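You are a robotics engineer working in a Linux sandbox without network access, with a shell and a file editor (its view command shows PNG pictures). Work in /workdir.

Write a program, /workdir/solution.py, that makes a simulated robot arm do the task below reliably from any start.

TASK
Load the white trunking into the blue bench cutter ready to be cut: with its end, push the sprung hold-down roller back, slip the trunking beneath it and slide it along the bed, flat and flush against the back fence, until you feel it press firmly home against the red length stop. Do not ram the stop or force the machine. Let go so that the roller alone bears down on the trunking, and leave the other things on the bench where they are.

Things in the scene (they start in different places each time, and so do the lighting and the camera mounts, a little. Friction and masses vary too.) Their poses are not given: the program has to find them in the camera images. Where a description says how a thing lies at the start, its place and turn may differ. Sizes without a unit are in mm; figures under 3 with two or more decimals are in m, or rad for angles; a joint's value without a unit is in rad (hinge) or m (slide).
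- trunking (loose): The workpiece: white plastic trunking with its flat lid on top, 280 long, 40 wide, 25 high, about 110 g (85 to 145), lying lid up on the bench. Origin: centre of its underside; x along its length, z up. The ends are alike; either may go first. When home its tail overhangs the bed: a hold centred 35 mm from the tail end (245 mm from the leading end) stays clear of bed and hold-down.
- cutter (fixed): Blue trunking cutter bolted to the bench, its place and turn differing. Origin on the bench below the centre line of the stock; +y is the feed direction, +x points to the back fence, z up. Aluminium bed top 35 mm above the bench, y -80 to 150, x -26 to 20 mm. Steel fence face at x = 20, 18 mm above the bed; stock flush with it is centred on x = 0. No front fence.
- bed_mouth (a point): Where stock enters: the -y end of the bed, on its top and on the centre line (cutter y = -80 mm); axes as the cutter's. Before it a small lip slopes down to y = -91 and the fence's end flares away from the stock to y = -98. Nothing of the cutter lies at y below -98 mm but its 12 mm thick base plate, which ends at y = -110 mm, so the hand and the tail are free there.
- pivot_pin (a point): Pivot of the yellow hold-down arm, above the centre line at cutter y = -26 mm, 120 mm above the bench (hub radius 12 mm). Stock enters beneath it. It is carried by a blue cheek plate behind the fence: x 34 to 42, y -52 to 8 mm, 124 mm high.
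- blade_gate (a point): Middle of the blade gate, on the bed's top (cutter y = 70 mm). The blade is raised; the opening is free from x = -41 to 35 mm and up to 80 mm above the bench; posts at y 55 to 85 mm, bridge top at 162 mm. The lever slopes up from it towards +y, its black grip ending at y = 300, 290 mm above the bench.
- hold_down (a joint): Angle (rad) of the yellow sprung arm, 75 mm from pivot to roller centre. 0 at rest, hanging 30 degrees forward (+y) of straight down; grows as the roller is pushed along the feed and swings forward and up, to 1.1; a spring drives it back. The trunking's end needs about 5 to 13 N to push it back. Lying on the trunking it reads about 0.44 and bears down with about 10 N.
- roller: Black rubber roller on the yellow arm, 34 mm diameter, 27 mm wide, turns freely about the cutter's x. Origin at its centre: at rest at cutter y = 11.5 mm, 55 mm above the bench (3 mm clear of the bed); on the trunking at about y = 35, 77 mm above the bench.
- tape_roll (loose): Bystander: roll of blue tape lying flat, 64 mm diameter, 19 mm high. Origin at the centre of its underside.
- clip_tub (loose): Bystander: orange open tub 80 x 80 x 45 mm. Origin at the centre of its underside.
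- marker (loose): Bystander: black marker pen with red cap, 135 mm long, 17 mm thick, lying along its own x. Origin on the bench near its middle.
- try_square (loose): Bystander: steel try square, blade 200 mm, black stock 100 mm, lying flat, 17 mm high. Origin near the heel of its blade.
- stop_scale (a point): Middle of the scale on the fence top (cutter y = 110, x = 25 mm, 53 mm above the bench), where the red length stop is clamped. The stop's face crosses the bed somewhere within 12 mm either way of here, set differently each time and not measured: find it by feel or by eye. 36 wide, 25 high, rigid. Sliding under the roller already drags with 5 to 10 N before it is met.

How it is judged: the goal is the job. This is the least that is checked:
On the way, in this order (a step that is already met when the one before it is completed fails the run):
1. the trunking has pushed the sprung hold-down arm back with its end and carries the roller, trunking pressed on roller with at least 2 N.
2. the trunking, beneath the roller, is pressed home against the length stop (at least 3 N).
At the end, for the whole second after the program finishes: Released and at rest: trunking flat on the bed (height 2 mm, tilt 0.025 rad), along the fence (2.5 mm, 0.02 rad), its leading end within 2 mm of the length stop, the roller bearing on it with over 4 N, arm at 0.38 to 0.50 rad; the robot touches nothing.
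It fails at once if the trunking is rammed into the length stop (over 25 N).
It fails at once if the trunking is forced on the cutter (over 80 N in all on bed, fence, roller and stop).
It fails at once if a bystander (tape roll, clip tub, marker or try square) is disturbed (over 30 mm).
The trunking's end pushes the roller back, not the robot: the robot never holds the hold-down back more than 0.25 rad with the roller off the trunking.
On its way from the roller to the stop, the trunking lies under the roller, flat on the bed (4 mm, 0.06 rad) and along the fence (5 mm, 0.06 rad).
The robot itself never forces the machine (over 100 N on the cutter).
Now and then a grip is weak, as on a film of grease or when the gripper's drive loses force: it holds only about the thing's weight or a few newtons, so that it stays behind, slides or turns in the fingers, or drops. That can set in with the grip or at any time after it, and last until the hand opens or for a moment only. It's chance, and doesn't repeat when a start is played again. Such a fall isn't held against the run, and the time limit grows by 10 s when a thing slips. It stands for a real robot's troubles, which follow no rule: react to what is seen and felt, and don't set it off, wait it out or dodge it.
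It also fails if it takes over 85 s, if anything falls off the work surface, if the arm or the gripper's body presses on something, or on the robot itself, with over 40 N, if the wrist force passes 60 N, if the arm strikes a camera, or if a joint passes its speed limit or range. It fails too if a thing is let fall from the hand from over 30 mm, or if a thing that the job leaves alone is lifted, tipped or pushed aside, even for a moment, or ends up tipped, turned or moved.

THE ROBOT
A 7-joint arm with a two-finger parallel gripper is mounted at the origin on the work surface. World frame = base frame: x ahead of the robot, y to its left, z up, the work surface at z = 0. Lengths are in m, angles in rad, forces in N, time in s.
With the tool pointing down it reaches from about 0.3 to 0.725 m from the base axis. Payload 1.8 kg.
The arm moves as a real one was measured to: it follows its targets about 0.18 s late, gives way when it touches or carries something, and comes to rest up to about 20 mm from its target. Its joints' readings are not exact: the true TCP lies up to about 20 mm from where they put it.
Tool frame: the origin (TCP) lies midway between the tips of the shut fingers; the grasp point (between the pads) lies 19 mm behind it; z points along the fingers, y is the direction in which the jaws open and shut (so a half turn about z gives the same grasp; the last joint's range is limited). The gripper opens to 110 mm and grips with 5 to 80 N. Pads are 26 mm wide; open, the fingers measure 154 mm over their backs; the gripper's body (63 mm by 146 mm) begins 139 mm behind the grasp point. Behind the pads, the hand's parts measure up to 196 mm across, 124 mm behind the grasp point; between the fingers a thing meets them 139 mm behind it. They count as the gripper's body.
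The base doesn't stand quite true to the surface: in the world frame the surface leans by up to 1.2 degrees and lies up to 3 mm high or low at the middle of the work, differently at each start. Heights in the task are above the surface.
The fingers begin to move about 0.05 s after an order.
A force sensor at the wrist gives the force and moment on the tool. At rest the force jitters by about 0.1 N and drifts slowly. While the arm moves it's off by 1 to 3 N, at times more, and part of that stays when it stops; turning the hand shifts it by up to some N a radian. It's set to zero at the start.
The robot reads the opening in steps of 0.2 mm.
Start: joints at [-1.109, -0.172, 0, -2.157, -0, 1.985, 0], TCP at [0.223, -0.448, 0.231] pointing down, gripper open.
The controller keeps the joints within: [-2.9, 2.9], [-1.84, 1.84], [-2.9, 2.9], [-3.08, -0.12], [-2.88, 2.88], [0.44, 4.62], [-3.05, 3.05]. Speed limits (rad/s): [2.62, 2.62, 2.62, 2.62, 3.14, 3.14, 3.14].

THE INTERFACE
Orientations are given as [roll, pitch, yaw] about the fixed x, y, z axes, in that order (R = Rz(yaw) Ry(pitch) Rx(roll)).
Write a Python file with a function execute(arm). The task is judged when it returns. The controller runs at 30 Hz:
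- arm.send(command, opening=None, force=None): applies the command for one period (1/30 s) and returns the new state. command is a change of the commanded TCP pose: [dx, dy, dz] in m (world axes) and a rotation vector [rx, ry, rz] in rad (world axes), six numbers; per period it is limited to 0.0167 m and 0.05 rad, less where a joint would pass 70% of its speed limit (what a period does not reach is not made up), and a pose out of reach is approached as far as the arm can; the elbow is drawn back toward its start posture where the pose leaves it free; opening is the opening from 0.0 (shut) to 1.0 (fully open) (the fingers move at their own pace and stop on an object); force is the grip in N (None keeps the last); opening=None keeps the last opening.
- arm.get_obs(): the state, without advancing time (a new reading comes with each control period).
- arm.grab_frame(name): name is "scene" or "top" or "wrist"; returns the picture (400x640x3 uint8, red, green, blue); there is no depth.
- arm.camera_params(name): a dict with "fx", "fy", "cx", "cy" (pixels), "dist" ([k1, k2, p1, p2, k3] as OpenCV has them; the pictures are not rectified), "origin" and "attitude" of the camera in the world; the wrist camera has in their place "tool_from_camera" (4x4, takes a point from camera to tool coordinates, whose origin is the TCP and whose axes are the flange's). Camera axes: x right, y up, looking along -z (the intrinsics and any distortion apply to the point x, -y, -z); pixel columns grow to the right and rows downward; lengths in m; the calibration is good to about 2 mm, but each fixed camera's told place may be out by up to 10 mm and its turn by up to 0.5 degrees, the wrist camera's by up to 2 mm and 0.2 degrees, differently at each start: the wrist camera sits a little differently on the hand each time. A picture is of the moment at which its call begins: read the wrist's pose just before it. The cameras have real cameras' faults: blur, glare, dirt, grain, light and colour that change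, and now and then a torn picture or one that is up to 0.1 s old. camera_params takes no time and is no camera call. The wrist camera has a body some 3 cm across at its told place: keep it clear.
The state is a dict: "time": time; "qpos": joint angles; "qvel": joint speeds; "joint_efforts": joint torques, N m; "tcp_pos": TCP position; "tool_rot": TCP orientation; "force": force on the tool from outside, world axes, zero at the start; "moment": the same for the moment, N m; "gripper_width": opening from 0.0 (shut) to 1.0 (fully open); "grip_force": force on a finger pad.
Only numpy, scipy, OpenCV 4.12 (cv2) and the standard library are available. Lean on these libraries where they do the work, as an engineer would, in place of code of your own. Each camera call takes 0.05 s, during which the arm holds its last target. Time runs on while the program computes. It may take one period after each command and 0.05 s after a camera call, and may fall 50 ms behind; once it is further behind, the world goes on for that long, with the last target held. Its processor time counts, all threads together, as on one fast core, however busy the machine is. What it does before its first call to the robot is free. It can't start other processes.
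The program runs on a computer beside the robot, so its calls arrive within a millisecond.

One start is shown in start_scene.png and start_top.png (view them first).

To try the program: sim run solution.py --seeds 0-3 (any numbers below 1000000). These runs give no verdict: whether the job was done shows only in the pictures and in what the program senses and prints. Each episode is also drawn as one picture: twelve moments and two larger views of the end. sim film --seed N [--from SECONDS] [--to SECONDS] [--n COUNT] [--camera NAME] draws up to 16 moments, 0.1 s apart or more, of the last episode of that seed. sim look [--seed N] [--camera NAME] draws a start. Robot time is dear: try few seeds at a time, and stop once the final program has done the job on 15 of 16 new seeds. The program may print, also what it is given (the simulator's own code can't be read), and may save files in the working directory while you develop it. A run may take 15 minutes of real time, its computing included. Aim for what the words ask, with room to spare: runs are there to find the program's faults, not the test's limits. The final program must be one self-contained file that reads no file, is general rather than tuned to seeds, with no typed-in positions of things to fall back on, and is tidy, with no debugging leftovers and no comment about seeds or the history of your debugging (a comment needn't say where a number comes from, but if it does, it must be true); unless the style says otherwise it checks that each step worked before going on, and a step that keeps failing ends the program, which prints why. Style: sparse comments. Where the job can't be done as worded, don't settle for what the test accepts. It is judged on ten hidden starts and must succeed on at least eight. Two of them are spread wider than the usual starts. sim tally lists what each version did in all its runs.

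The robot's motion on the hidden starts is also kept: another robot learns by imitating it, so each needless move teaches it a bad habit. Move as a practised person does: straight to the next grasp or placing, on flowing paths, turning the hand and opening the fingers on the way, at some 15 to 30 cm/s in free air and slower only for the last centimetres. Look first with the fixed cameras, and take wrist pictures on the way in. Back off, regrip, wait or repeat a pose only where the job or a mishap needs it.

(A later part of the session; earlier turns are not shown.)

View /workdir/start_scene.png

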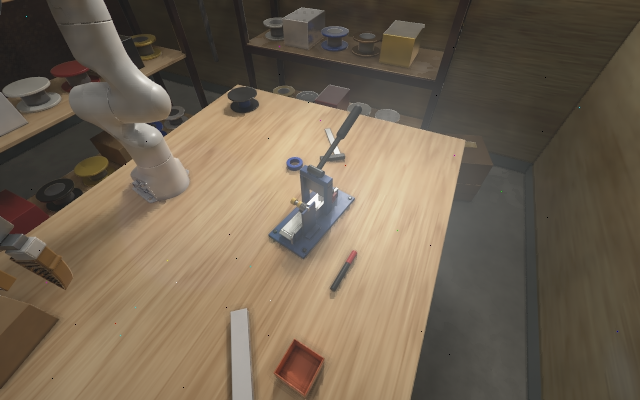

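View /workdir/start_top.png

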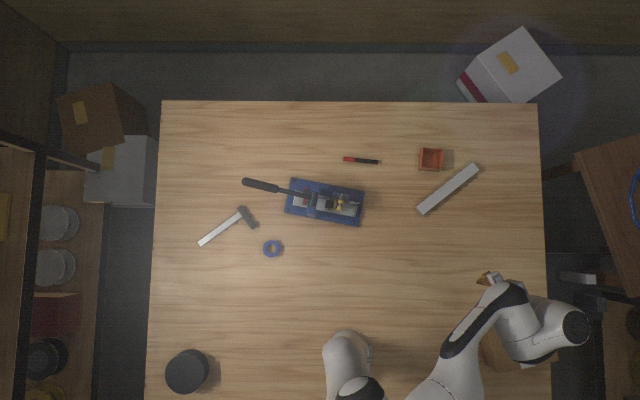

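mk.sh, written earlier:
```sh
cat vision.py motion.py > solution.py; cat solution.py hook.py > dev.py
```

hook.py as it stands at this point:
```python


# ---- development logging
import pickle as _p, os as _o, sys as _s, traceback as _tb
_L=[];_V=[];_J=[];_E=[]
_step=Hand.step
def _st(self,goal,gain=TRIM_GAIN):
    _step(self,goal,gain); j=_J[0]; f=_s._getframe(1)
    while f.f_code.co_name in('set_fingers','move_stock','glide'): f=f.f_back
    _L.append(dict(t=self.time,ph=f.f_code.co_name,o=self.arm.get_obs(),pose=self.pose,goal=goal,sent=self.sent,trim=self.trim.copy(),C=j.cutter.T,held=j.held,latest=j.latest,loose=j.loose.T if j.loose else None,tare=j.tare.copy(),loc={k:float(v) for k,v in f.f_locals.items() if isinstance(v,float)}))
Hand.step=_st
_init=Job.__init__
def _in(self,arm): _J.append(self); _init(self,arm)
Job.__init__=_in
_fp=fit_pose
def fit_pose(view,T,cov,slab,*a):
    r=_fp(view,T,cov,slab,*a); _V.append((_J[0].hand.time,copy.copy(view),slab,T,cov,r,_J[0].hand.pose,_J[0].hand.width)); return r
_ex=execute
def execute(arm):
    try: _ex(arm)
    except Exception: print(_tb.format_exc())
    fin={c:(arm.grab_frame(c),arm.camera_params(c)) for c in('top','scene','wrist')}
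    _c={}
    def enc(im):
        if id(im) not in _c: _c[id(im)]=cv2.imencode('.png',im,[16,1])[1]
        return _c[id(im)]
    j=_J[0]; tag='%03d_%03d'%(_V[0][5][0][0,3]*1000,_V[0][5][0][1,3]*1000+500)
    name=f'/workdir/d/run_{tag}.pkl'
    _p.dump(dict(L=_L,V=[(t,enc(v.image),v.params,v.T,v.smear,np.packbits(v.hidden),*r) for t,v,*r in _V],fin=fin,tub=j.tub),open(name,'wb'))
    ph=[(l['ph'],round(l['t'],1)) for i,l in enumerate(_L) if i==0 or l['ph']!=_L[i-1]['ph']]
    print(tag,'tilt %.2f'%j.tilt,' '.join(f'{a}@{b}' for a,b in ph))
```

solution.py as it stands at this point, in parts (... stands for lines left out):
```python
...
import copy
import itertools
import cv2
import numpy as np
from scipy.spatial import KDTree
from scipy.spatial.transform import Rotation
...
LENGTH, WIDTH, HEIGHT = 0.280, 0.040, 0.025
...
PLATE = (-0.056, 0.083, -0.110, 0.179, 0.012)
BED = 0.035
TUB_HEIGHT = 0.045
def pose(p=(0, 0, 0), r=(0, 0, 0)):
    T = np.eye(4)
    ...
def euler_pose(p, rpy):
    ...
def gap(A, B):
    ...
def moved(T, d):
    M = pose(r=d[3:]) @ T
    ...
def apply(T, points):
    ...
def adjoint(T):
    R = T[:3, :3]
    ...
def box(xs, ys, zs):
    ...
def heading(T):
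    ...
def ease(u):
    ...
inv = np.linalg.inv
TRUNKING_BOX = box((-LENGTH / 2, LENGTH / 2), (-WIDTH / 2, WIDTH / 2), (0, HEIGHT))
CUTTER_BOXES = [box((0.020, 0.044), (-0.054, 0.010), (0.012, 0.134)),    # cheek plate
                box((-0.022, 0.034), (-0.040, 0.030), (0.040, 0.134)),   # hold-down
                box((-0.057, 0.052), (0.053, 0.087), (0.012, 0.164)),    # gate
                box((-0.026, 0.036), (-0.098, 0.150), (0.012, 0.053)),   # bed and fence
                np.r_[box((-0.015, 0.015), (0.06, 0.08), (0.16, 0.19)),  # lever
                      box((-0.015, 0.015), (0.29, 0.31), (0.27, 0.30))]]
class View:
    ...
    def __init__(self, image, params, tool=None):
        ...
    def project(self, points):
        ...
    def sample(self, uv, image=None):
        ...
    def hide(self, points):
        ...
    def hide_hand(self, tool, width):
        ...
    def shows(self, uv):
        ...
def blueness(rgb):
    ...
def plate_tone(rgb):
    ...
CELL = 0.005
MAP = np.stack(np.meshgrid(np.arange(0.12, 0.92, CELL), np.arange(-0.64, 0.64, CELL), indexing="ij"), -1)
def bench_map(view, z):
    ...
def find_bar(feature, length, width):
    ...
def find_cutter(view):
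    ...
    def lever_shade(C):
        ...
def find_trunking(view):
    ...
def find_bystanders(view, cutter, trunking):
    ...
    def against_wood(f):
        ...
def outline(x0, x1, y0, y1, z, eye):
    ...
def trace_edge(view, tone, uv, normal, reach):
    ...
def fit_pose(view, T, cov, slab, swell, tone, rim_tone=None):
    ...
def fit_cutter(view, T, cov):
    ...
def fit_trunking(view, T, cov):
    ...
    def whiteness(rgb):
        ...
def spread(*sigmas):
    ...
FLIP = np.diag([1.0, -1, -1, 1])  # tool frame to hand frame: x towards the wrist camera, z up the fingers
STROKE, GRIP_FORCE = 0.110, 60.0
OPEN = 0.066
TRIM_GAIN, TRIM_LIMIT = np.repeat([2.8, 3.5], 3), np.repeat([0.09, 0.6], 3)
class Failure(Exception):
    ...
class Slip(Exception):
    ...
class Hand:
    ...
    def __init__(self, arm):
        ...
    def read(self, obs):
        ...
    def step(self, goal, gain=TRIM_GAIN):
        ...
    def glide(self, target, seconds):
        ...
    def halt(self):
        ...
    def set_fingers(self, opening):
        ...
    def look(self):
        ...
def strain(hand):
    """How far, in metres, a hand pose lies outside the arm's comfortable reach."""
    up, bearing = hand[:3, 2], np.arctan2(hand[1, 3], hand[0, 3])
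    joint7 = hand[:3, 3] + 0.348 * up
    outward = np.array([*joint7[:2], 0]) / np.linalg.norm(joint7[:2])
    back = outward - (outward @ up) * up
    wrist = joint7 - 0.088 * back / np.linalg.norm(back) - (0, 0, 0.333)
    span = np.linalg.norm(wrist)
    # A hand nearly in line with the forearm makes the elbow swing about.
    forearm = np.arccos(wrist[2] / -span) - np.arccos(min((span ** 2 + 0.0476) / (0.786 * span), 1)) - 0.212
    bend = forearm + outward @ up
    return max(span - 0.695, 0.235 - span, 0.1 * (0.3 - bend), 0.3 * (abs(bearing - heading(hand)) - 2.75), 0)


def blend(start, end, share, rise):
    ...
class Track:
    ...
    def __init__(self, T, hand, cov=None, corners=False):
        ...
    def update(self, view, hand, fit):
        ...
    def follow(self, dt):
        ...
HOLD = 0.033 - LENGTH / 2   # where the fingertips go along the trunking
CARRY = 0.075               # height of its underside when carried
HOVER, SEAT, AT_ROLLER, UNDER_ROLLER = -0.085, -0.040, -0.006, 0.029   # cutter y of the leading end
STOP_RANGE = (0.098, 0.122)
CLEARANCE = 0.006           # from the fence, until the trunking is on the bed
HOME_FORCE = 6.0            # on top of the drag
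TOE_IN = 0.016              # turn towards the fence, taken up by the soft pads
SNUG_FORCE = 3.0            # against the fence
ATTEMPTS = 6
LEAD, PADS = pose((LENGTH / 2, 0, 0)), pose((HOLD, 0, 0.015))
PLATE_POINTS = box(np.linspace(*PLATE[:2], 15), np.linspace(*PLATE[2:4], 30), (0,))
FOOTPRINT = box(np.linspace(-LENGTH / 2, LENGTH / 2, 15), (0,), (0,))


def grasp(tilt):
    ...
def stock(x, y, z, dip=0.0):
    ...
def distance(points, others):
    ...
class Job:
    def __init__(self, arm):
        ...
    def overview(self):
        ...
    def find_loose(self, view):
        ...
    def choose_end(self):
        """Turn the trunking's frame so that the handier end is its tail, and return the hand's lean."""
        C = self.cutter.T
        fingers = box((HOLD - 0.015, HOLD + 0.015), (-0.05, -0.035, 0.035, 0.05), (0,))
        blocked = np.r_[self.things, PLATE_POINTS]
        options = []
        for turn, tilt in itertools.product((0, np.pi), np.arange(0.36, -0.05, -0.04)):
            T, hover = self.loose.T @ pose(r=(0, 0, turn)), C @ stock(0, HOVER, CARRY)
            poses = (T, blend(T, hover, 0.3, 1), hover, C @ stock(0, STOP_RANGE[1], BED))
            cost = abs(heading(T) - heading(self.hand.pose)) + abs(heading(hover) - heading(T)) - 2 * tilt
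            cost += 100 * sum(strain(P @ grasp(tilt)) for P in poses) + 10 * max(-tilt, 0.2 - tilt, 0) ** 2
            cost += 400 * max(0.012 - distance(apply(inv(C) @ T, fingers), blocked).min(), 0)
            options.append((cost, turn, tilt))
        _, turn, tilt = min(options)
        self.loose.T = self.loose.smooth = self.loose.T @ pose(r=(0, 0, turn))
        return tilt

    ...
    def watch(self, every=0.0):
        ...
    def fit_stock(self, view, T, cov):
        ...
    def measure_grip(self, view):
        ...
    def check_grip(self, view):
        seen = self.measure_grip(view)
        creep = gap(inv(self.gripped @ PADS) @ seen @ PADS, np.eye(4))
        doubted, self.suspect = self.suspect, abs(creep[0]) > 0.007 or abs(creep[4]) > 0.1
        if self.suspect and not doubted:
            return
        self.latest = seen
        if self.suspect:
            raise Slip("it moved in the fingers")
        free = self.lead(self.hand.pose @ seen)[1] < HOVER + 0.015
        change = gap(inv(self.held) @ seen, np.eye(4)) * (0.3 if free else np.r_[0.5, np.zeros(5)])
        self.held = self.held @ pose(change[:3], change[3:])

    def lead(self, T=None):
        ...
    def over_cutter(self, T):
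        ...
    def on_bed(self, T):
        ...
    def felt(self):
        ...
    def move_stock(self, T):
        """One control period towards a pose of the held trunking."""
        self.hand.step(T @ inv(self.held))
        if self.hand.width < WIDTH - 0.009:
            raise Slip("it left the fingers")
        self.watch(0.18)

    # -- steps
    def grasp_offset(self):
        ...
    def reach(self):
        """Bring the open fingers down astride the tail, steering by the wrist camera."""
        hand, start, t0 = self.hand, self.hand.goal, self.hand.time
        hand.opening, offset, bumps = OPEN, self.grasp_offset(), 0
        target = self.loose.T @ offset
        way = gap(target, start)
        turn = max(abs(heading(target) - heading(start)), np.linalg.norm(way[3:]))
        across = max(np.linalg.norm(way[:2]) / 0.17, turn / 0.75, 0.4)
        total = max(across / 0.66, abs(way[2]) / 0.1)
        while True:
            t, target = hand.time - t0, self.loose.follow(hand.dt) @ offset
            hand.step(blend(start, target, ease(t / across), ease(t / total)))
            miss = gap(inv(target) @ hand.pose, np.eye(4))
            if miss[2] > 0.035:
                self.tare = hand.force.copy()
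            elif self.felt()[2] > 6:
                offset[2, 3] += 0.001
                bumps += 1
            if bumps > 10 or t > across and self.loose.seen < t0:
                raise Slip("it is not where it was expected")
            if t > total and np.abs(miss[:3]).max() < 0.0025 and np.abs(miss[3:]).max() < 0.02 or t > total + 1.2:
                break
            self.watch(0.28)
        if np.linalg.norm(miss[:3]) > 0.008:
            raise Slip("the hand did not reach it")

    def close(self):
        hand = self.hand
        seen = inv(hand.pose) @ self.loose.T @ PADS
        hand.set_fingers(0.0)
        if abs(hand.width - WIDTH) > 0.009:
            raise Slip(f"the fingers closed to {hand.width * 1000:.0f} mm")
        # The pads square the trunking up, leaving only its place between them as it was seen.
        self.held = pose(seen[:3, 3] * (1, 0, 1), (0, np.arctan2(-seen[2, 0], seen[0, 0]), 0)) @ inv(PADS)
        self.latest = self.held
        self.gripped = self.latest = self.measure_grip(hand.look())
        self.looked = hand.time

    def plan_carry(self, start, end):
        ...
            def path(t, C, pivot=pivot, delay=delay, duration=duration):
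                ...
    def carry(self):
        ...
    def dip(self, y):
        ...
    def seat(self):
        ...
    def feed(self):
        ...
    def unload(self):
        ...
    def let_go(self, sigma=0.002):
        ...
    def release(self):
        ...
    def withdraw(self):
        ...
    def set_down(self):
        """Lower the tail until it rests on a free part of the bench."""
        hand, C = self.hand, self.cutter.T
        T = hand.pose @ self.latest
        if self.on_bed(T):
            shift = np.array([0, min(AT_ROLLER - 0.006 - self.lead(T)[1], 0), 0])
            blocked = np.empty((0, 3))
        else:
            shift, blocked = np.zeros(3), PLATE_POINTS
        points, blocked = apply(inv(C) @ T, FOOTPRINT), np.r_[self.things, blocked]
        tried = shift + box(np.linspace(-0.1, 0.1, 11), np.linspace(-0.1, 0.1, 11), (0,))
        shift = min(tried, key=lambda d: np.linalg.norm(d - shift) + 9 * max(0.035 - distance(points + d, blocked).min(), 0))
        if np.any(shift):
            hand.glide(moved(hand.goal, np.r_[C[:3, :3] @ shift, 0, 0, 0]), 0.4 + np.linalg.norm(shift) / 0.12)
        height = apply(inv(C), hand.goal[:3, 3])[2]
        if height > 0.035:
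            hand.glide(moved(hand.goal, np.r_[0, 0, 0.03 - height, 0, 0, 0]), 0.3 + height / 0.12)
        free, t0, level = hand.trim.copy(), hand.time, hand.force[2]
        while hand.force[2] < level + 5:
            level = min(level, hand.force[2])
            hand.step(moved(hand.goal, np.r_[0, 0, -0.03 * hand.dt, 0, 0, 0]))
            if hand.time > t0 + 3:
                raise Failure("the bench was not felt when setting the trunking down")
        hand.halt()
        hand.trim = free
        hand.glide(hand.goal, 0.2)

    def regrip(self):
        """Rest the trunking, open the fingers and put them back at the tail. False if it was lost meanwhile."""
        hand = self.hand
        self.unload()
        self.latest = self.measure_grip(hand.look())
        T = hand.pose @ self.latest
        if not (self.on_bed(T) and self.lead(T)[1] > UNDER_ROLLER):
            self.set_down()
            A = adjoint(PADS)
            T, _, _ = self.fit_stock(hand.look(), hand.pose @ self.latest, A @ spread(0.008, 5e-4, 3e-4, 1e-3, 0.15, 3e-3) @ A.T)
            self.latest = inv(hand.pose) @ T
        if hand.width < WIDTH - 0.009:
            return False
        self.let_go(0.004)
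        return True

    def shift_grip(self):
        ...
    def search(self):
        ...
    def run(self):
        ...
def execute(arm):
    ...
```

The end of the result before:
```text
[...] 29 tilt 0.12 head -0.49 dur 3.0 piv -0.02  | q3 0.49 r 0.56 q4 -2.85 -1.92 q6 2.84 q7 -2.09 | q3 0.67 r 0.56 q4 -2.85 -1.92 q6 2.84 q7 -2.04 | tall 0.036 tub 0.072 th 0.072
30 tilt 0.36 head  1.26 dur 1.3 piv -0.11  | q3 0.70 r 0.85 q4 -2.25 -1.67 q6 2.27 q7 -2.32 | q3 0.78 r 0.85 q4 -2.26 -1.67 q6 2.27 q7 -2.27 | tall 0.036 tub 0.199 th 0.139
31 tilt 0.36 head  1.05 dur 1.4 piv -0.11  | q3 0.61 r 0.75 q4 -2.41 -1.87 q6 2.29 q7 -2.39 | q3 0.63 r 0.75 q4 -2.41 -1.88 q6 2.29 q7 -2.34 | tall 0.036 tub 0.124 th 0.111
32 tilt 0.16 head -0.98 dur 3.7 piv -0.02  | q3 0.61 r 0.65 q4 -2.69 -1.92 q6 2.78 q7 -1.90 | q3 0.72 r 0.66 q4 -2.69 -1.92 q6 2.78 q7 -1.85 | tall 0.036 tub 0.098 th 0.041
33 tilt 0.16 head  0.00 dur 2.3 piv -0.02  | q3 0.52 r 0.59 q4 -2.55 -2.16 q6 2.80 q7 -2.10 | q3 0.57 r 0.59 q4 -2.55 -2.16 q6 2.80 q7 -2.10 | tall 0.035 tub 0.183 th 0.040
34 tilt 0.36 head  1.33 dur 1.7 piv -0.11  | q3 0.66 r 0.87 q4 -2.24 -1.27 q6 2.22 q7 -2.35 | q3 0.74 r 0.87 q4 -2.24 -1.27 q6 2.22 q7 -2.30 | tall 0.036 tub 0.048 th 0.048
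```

```bash
cd /workdir; python3 - <<'E'
s=open('motion.py').read()
s=s.replace("0.1 * (0.3 - bend)","0.1 * (0.22 - bend)")
s=s.replace("+ abs(heading(hover) - heading(T)) - 2 * tilt","+ 1.4 * abs(heading(hover) - heading(T)) - 2 * tilt").replace("10 * max(-tilt, 0.2 - tilt, 0) ** 2","20 * max(0.2 - tilt, 0) ** 2")
s=s.replace('''        across = max(np.linalg.norm(way[:2]) / 0.17, turn / 0.75, 0.4)
        total = max(across / 0.66, abs(way[2]) / 0.1)
''','''        across = max(np.linalg.norm(way[:2]) / 0.18, turn / 0.78, -way[2] / 0.16, 0.4)
        total, last = across + 1.0, 0.06 / max(-way[2], 0.06)
''').replace('''            hand.step(blend(start, target, ease(t / across), ease(t / total)))
''','''            down = (1 - last) * ease(t / (across + 0.3)) + last * ease((t - across + 0.3) / 1.3)
            hand.step(blend(start, target, ease(t / across), down))
''')
s=s.replace("abs(creep[0]) > 0.007 or abs(creep[4]) > 0.1","abs(creep[0]) > 0.007 or not -0.15 < creep[4] < 0.1")
a=s.index("        free = self.lead(self.hand.pose @ seen)"); b=s.index("    def lead(")
s=s[:a]+'''        # Its tilt is seen only roughly, so a small droop is taken as the usual one.
        change = gap(inv(self.held @ PADS) @ seen @ PADS, np.eye(4))
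        free = self.lead(self.hand.pose @ seen)[1] < HOVER + 0.015
        change *= (0.5, 0.3 * free, 0, 0, 0.3 * (free and creep[4] > 0.055), 0.3 * free)
        self.held = self.held @ PADS @ pose(change[:3], change[3:]) @ inv(PADS)

'''+s[b:]
s=s.replace('''        self.held = pose(seen[:3, 3] * (1, 0, 1), (0, np.arctan2(-seen[2, 0], seen[0, 0]), 0)) @ inv(PADS)
        self.latest = self.held
''','''        pads = pose(seen[:3, 3] * (1, 0, 1), (0, np.arctan2(-seen[2, 0], seen[0, 0]), 0))
        self.latest = pads @ inv(PADS)
        self.held = pads @ pose(r=(0, 0 if self.on_bed(self.loose.T) else DROOP, 0)) @ inv(PADS)
''')
s=s.replace("ATTEMPTS = 6","DROOP = 0.02                # of the trunking in the soft pads\nATTEMPTS = 6")
s=s.replace('''        self.gripped = self.latest = self.measure_grip(hand.look())
''','''        self.gripped = self.latest = self.measure_grip(hand.look())
        self.held[1, 3] += (self.gripped @ PADS)[1, 3]
''')
open('motion.py','w').write(s)
E
sh mk.sh; python3 t7.py | cut -c1-160 | awk '{print $1,$3,$5,$7,$9,"q3",$12,$25,"r",$14,$27,"q7",$21,"tub",$39}' | column -t
cat > go.sh <<'E'
sim run ${2:-dev.py} --seeds $1 | grep -v "drawn\|printed" | sed 's/ (forces smoothed.*limit)//; s/, [0-9.]* s of it while.*/)/' | tee o.txt; python3 fin.py $(grep -o '[0-9]*_[0-9]* tilt' o.txt | cut -d' ' -f1)
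E
sh go.sh 1,2,4,7
```

```text
seed 1: ran (18.74 s)
  peaks: {'wrist_N': 18.43, 'joint_speed': 0.57}
    The trunking is home against the stop.
    552_742 tilt 0.24 reach@0.3 close@3.6 carry@3.8 seat@7.6 feed@9.0 unload@15.1 let_go@15.4 withdraw@15.8
seed 2: ran (17.92 s)
  peaks: {'wrist_N': 17.06, 'joint_speed': 0.43}
    The trunking is home against the stop.
    599_637 tilt 0.16 reach@0.3 close@3.1 carry@3.4 seat@6.4 feed@7.7 unload@14.2 let_go@14.6 withdraw@14.9
seed 4: stopped at 6.22 s: the force at the wrist passed 60 N (6.22 s)
  peaks: {'wrist_N': 60.34, 'joint_speed': 0.34}
    Gripping the trunking again: it moved in the fingers.
seed 7: ran (18.22 s)
  peaks: {'wrist_N': 16.44, 'joint_speed': 0.49}
    The trunking is home against the stop.
    464_703 tilt 0.20 reach@0.3 close@5.5 carry@5.8 seat@8.0 feed@9.3 unload@14.6 let_go@15.0 withdraw@15.3
4 run
552_742 lead [ -0.2 104.9] mid x -1.1 yaw -6 | pressed y 105.1 push end 18.3 drag 12.6 padx [-1.9  0.2] padz [37.9 39.4] Fx -3.7 Fz 0.4..6.3 v90 43 T 16.6
599_637 lead [  0.2 112. ] mid x 0.1 yaw -0 | pressed y 111.0 push end 15.4 drag 7.9 padx [-1.2  0.1] padz [32.5 35.2] Fx -3.9 Fz -4.2..1.6 v90 24 T 15.7
464_703 lead [  0.8 104.8] mid x -0.1 yaw -7 | pressed y 105.2 push end 14.2 drag 6.3 padx [-1.6  0.8] padz [36.  38.7] Fx -5.3 Fz -0.6..7.1 v90 25 T 16.1
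bash: column: command not found
```

```bash
cd /workdir; sim film --seed 4 --from 3.4 --to 6.2 --n 16 --camera scene; sim film --seed 4 --from 3.4 --to 6.2 --n 16 --camera wrist; ls -t pics | head -4;  python3 t7.py | awk '{print $1,$3,$5,$7,$9,"q3",$12,$25,"r",$14,$27,"q7",$21,"tub",$39}'
```

```text
picture: /workdir/pics/part_1_4.png
picture: /workdir/pics/part_2_4.png
part_2_4.png
part_1_4.png
a.png
film_23_7.png
0 0.20 -0.28 2.5 -0.02 q3 0.50 r r 0.53 q4 q7 -2.10 tub th
1 0.24 -0.70 3.8 0.14 q3 0.62 r r 0.74 q4 q7 -2.10 tub th
2 0.12 -0.56 3.0 -0.02 q3 0.50 r r 0.57 q4 q7 -1.87 tub th
3 0.20 -0.56 3.3 0.14 q3 0.53 r r 0.59 q4 q7 -2.16 tub th
4 0.16 -0.49 2.8 -0.11 q3 0.59 r r 0.61 q4 q7 -1.82 tub th
5 0.36 1.05 1.6 -0.11 q3 0.73 r r 0.77 q4 q7 -2.16 tub th
6 0.36 0.98 1.3 -0.11 q3 0.64 r r 0.75 q4 q7 -2.23 tub th
7 0.24 1.82 2.1 -0.11 q3 0.66 r r 0.88 q4 q7 -2.51 tub th
10 0.16 -0.91 3.6 -0.11 q3 0.49 r r 0.58 q4 q7 -2.18 tub th
11 0.20 -0.77 3.2 -0.02 q3 0.55 r r 0.64 q4 q7 -1.93 tub th
12 0.28 0.21 2.3 -0.11 q3 0.36 r r 0.36 q4 q7 -2.13 tub th
13 0.24 -0.77 3.4 0.06 q3 0.64 r r 0.82 q4 q7 -2.16 tub th
14 0.36 1.54 1.3 -0.11 q3 0.71 r r 0.82 q4 q7 -2.19 tub th
15 0.36 2.09 1.3 -0.11 q3 0.54 r r 1.02 q4 q7 -2.76 tub th
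16 0.24 0.07 2.3 -0.11 q3 0.41 r r 0.46 q4 q7 -2.19 tub th
17 0.12 -0.77 3.4 -0.02 q3 0.64 r r 0.62 q4 q7 -2.05 tub th
18 0.36 1.05 1.7 -0.11 q3 0.60 r r 0.71 q4 q7 -2.15 tub th
19 0.32 0.07 2.6 -0.11 q3 0.43 r r 0.42 q4 q7 -2.06 tub th
20 0.36 0.07 2.4 -0.11 q3 0.54 r r 0.45 q4 q7 -2.26 tub th
21 0.28 -0.84 3.3 -0.02 q3 0.54 r r 0.94 q4 q7 -2.16 tub th
22 0.24 -0.84 3.8 -0.02 q3 0.64 r r 0.66 q4 q7 -2.00 tub th
23 0.20 -0.35 2.7 -0.02 q3 0.59 r r 0.63 q4 q7 -1.90 tub th
24 0.36 0.98 1.7 -0.11 q3 0.69 r r 0.74 q4 q7 -2.26 tub th
25 0.20 -0.07 2.5 0.06 q3 0.53 r r 0.61 q4 q7 -2.18 tub th
26 0.36 1.95 1.5 -0.11 q3 0.73 r r 0.98 q4 q7 -2.63 tub th
27 0.36 1.75 1.3 -0.11 q3 0.61 r r 0.92 q4 q7 -2.46 tub th
28 0.28 -0.77 3.2 0.06 q3 1.01 r r 0.83 q4 q7 -2.02 tub th
29 0.16 -0.49 3.0 -0.02 q3 0.47 r r 0.58 q4 q7 -2.14 tub th
30 0.36 1.26 1.3 -0.11 q3 0.70 r r 0.85 q4 q7 -2.32 tub th
31 0.36 1.05 1.4 -0.11 q3 0.61 r r 0.75 q4 q7 -2.39 tub th
32 0.24 -0.98 3.7 -0.02 q3 0.77 r r 0.74 q4 q7 -2.01 tub th
33 0.20 0.00 2.3 -0.02 q3 0.51 r r 0.59 q4 q7 -2.15 tub th
34 0.36 1.33 1.7 -0.11 q3 0.66 r r 0.87 q4 q7 -2.35 tub th
```

View /workdir/pics/part_1_4.png

View /workdir/pics/part_2_4.png

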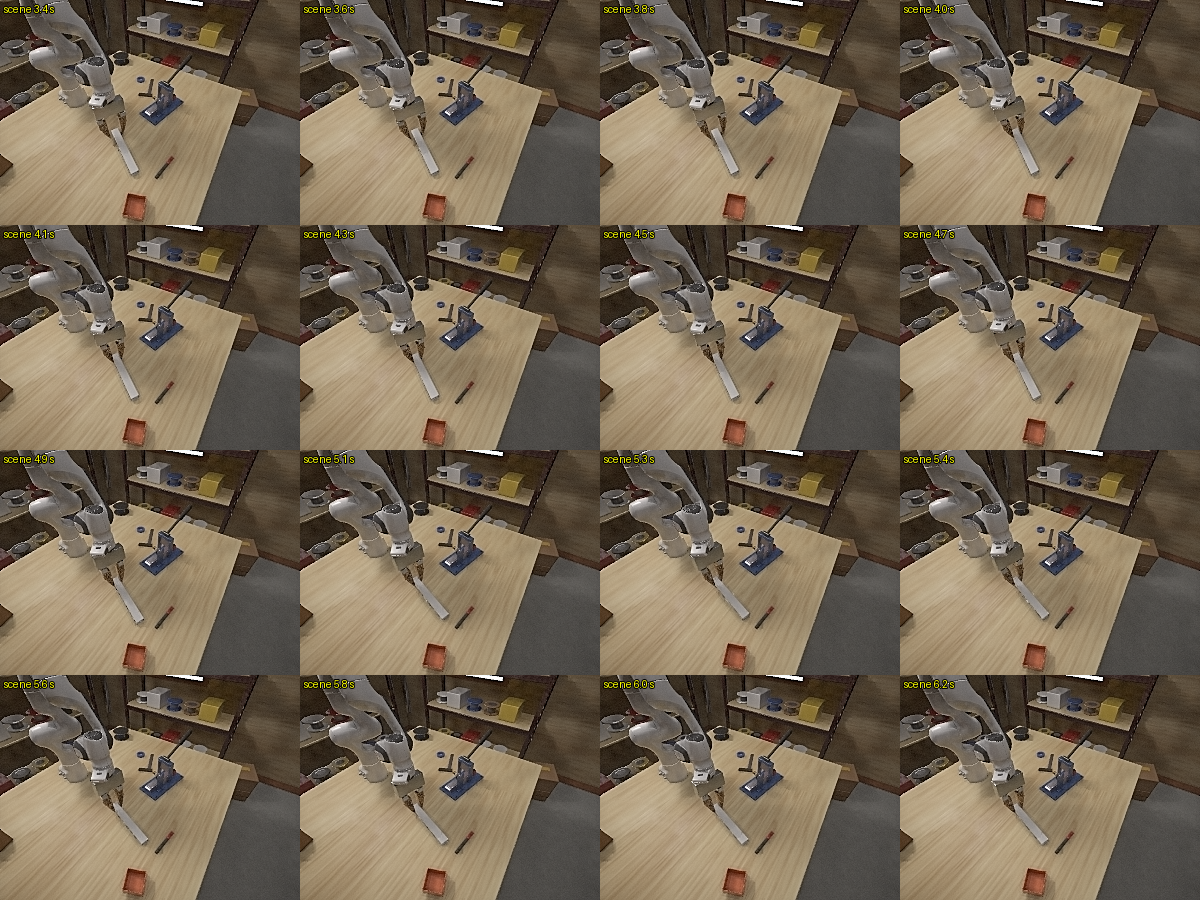

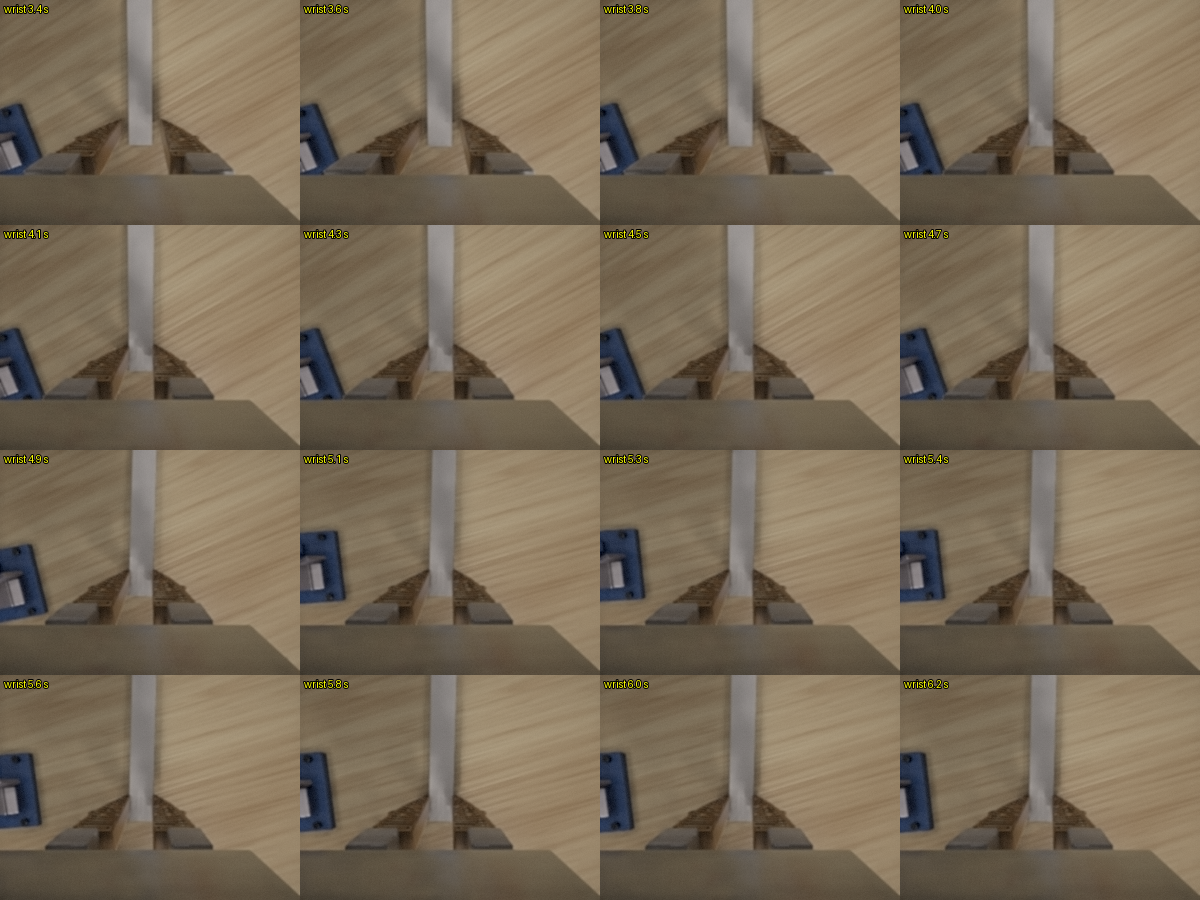

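```bash
cd /workdir; python3 - <<'E'
s=open('motion.py').read()
a=s.index("        height = apply(inv(C), hand.goal"); b=s.index("    def regrip")
s=s[:a]+'''        floor = max(apply(C, apply(inv(C), hand.pose[:3, 3]) * (1, 1, 0))[2], apply(self.loose.T, (HOLD, 0, 0))[2])
        free, t0, level, speed = hand.trim.copy(), hand.time, hand.force[2], 0.0
        while hand.force[2] < level + (5 if hand.pose[2, 3] < floor + 0.03 else 10):
            level = min(level, hand.force[2])
            speed = min(np.clip(1.5 * (hand.goal[2, 3] - floor - 0.015), 0.018, 0.08), speed + 0.3 * hand.dt)
            hand.step(moved(hand.goal, np.r_[0, 0, -speed * hand.dt, 0, 0, 0]))
            if hand.time > t0 + 6:
                raise Failure("the bench was not felt when setting the trunking down")
        hand.halt()
        hand.trim[2] = free[2]
        hand.glide(hand.goal, 0.2)

'''+s[b:]
s=s.replace('''            raise Slip("it left the fingers")
''','''            raise Slip("it left the fingers")
        if np.linalg.norm(self.felt()) > 30:
            raise Slip("it ran into something")
''')
open('motion.py','w').write(s)
s=open('hook.py').read()
s=s.replace("Hand.step=_st\n","""    if np.linalg.norm(_L[-1]['o']['force'])>42: raise RuntimeError('overload')
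    w=_W
    if w.get('on') and self.opening>.05: w['on']=False
    if 'when' in w and not w.get('done') and j.held is not None and w['when'](j,_L[-1]['ph']): w.update(on=True,done=True,t=self.time); print('inject at %.2f'%self.time,(j.lead()*1e3).round())
    if w.get('on') and self.time>w['t']+w.get('dur',99): w['on']=False
Hand.step=_st
_W={}
class _Arm:
    def __init__(s,a): s.a=a
    def __getattr__(s,n): return getattr(s.a,n)
    def send(s,c,o=None,f=None): return s.a.send(c,_W.get('w',39.85)/110,5) if _W.get('on') and o<.3 else s.a.send(c,o,f)
""").replace("try: _ex(arm)","try: _ex(_Arm(arm))")
open('hook.py','w').write(s)
E
sh mk.sh
inj(){ cp dev.py inj$1.py; echo "_W.update(when=lambda j,ph: $2, $3)" >> inj$1.py; }
inj 1 "ph=='carry' and j.lead()[2]>.03" "w=39.85"
inj 2 "ph=='feed' and j.lead()[1]>0.0" "w=39.85"
inj 3 "ph=='feed' and j.lead()[1]>0.06" "w=39.85"
inj 4 "ph=='seat'" "w=39.85"
sh go.sh 4 inj1.py; sh go.sh 6 inj2.py; sh go.sh 8 inj3.py; sh go.sh 9 inj4.py
```

```text
seed 4: ran (22.53 s)
  peaks: {'wrist_N': 18.99, 'joint_speed': 0.48}
    inject at 4.08 [ 198. -434.   42.]
    Gripping the trunking again: it moved in the fingers.
    The trunking is home against the stop.
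    503_727 tilt 0.16 reach@0.3 close@3.8 carry@4.1 set_down@5.1 let_go@7.4 shift_grip@7.8 close@8.4 carry@8.7 seat@11.3 feed@12.7 unload@18.4 let_go@18.9 withdraw@19.2
1 run
503_727 lead [  1.  112.2] mid x 0.9 yaw -0 | pressed y 112.6 push end 16.9 drag 9.6 padx [-1.7  0.5] padz [34.3 37.4] Fx -4.3 Fz -0.6..5.3 v90 23 T 20.0
seed 6: ran (25.79 s)
  peaks: {'wrist_N': 15.24, 'joint_speed': 0.51}
    inject at 8.88 [ 3.  0. 34.]
    Gripping the trunking again: it moved in the fingers.
    The trunking is home against the stop.
    520_610 tilt 0.36 reach@0.3 close@4.0 carry@4.3 seat@5.6 feed@6.9 set_down@9.3 let_go@11.5 shift_grip@11.9 close@13.7 seat@14.0 feed@15.3 unload@22.1 let_go@22.3 withdraw@22.7
1 run
520_610 lead [ -1.2 122.1] mid x -0.5 yaw 5 | pressed y 121.7 push end 14.0 drag 7.2 padx [-0.   2.3] padz [35.1 37.3] Fx -3.1 Fz -2.5..6.8 v90 28 T 23.5
seed 8: ran (20.09 s)
  peaks: {'wrist_N': 15.57, 'joint_speed': 0.54}
    inject at 10.65 [ 4. 61. 40.]
    Gripping the trunking again: it moved in the fingers.
    The trunking is home against the stop.
    417_630 tilt 0.32 reach@0.4 close@2.8 carry@3.0 seat@5.8 feed@7.1 let_go@11.2 shift_grip@11.6 close@12.7 feed@13.0 unload@16.5 let_go@16.8 withdraw@17.2
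1 run
417_630 lead [  0.5 118.7] mid x -0.3 yaw -6 | pressed y 118.0 push end 14.1 drag 6.6 padx [-1.1  2. ] padz [35.  38.2] Fx -3.9 Fz -1.1..3.9 v90 23 T 17.9
seed 9: ran (29.59 s)
  peaks: {'wrist_N': 18.03, 'joint_speed': 0.47}
    inject at 5.81 [ -3. -87.  73.]
    Gripping the trunking again: it moved in the fingers.
    Gripping the trunking again: the fingers closed to 0 mm.
    The trunking is home against the stop.
    477_714 tilt 0.36 reach@0.3 close@4.1 carry@4.3 seat@5.8 set_down@6.3 let_go@10.6 shift_grip@11.0 close@12.4 search@12.8 reach@14.0 close@15.7 carry@16.0 seat@17.3 feed@18.6 unload@25.7 let_go@26.2 withdraw@26.6
1 run
477_714 lead [  0.3 113.2] mid x -0.4 yaw -5 | pressed y 113.0 push end 17.9 drag 10.4 padx [-2.1 -1.3] padz [31.6 35.8] Fx -2.8 Fz -3.3..-0.8 v90 25 T 27.3
```

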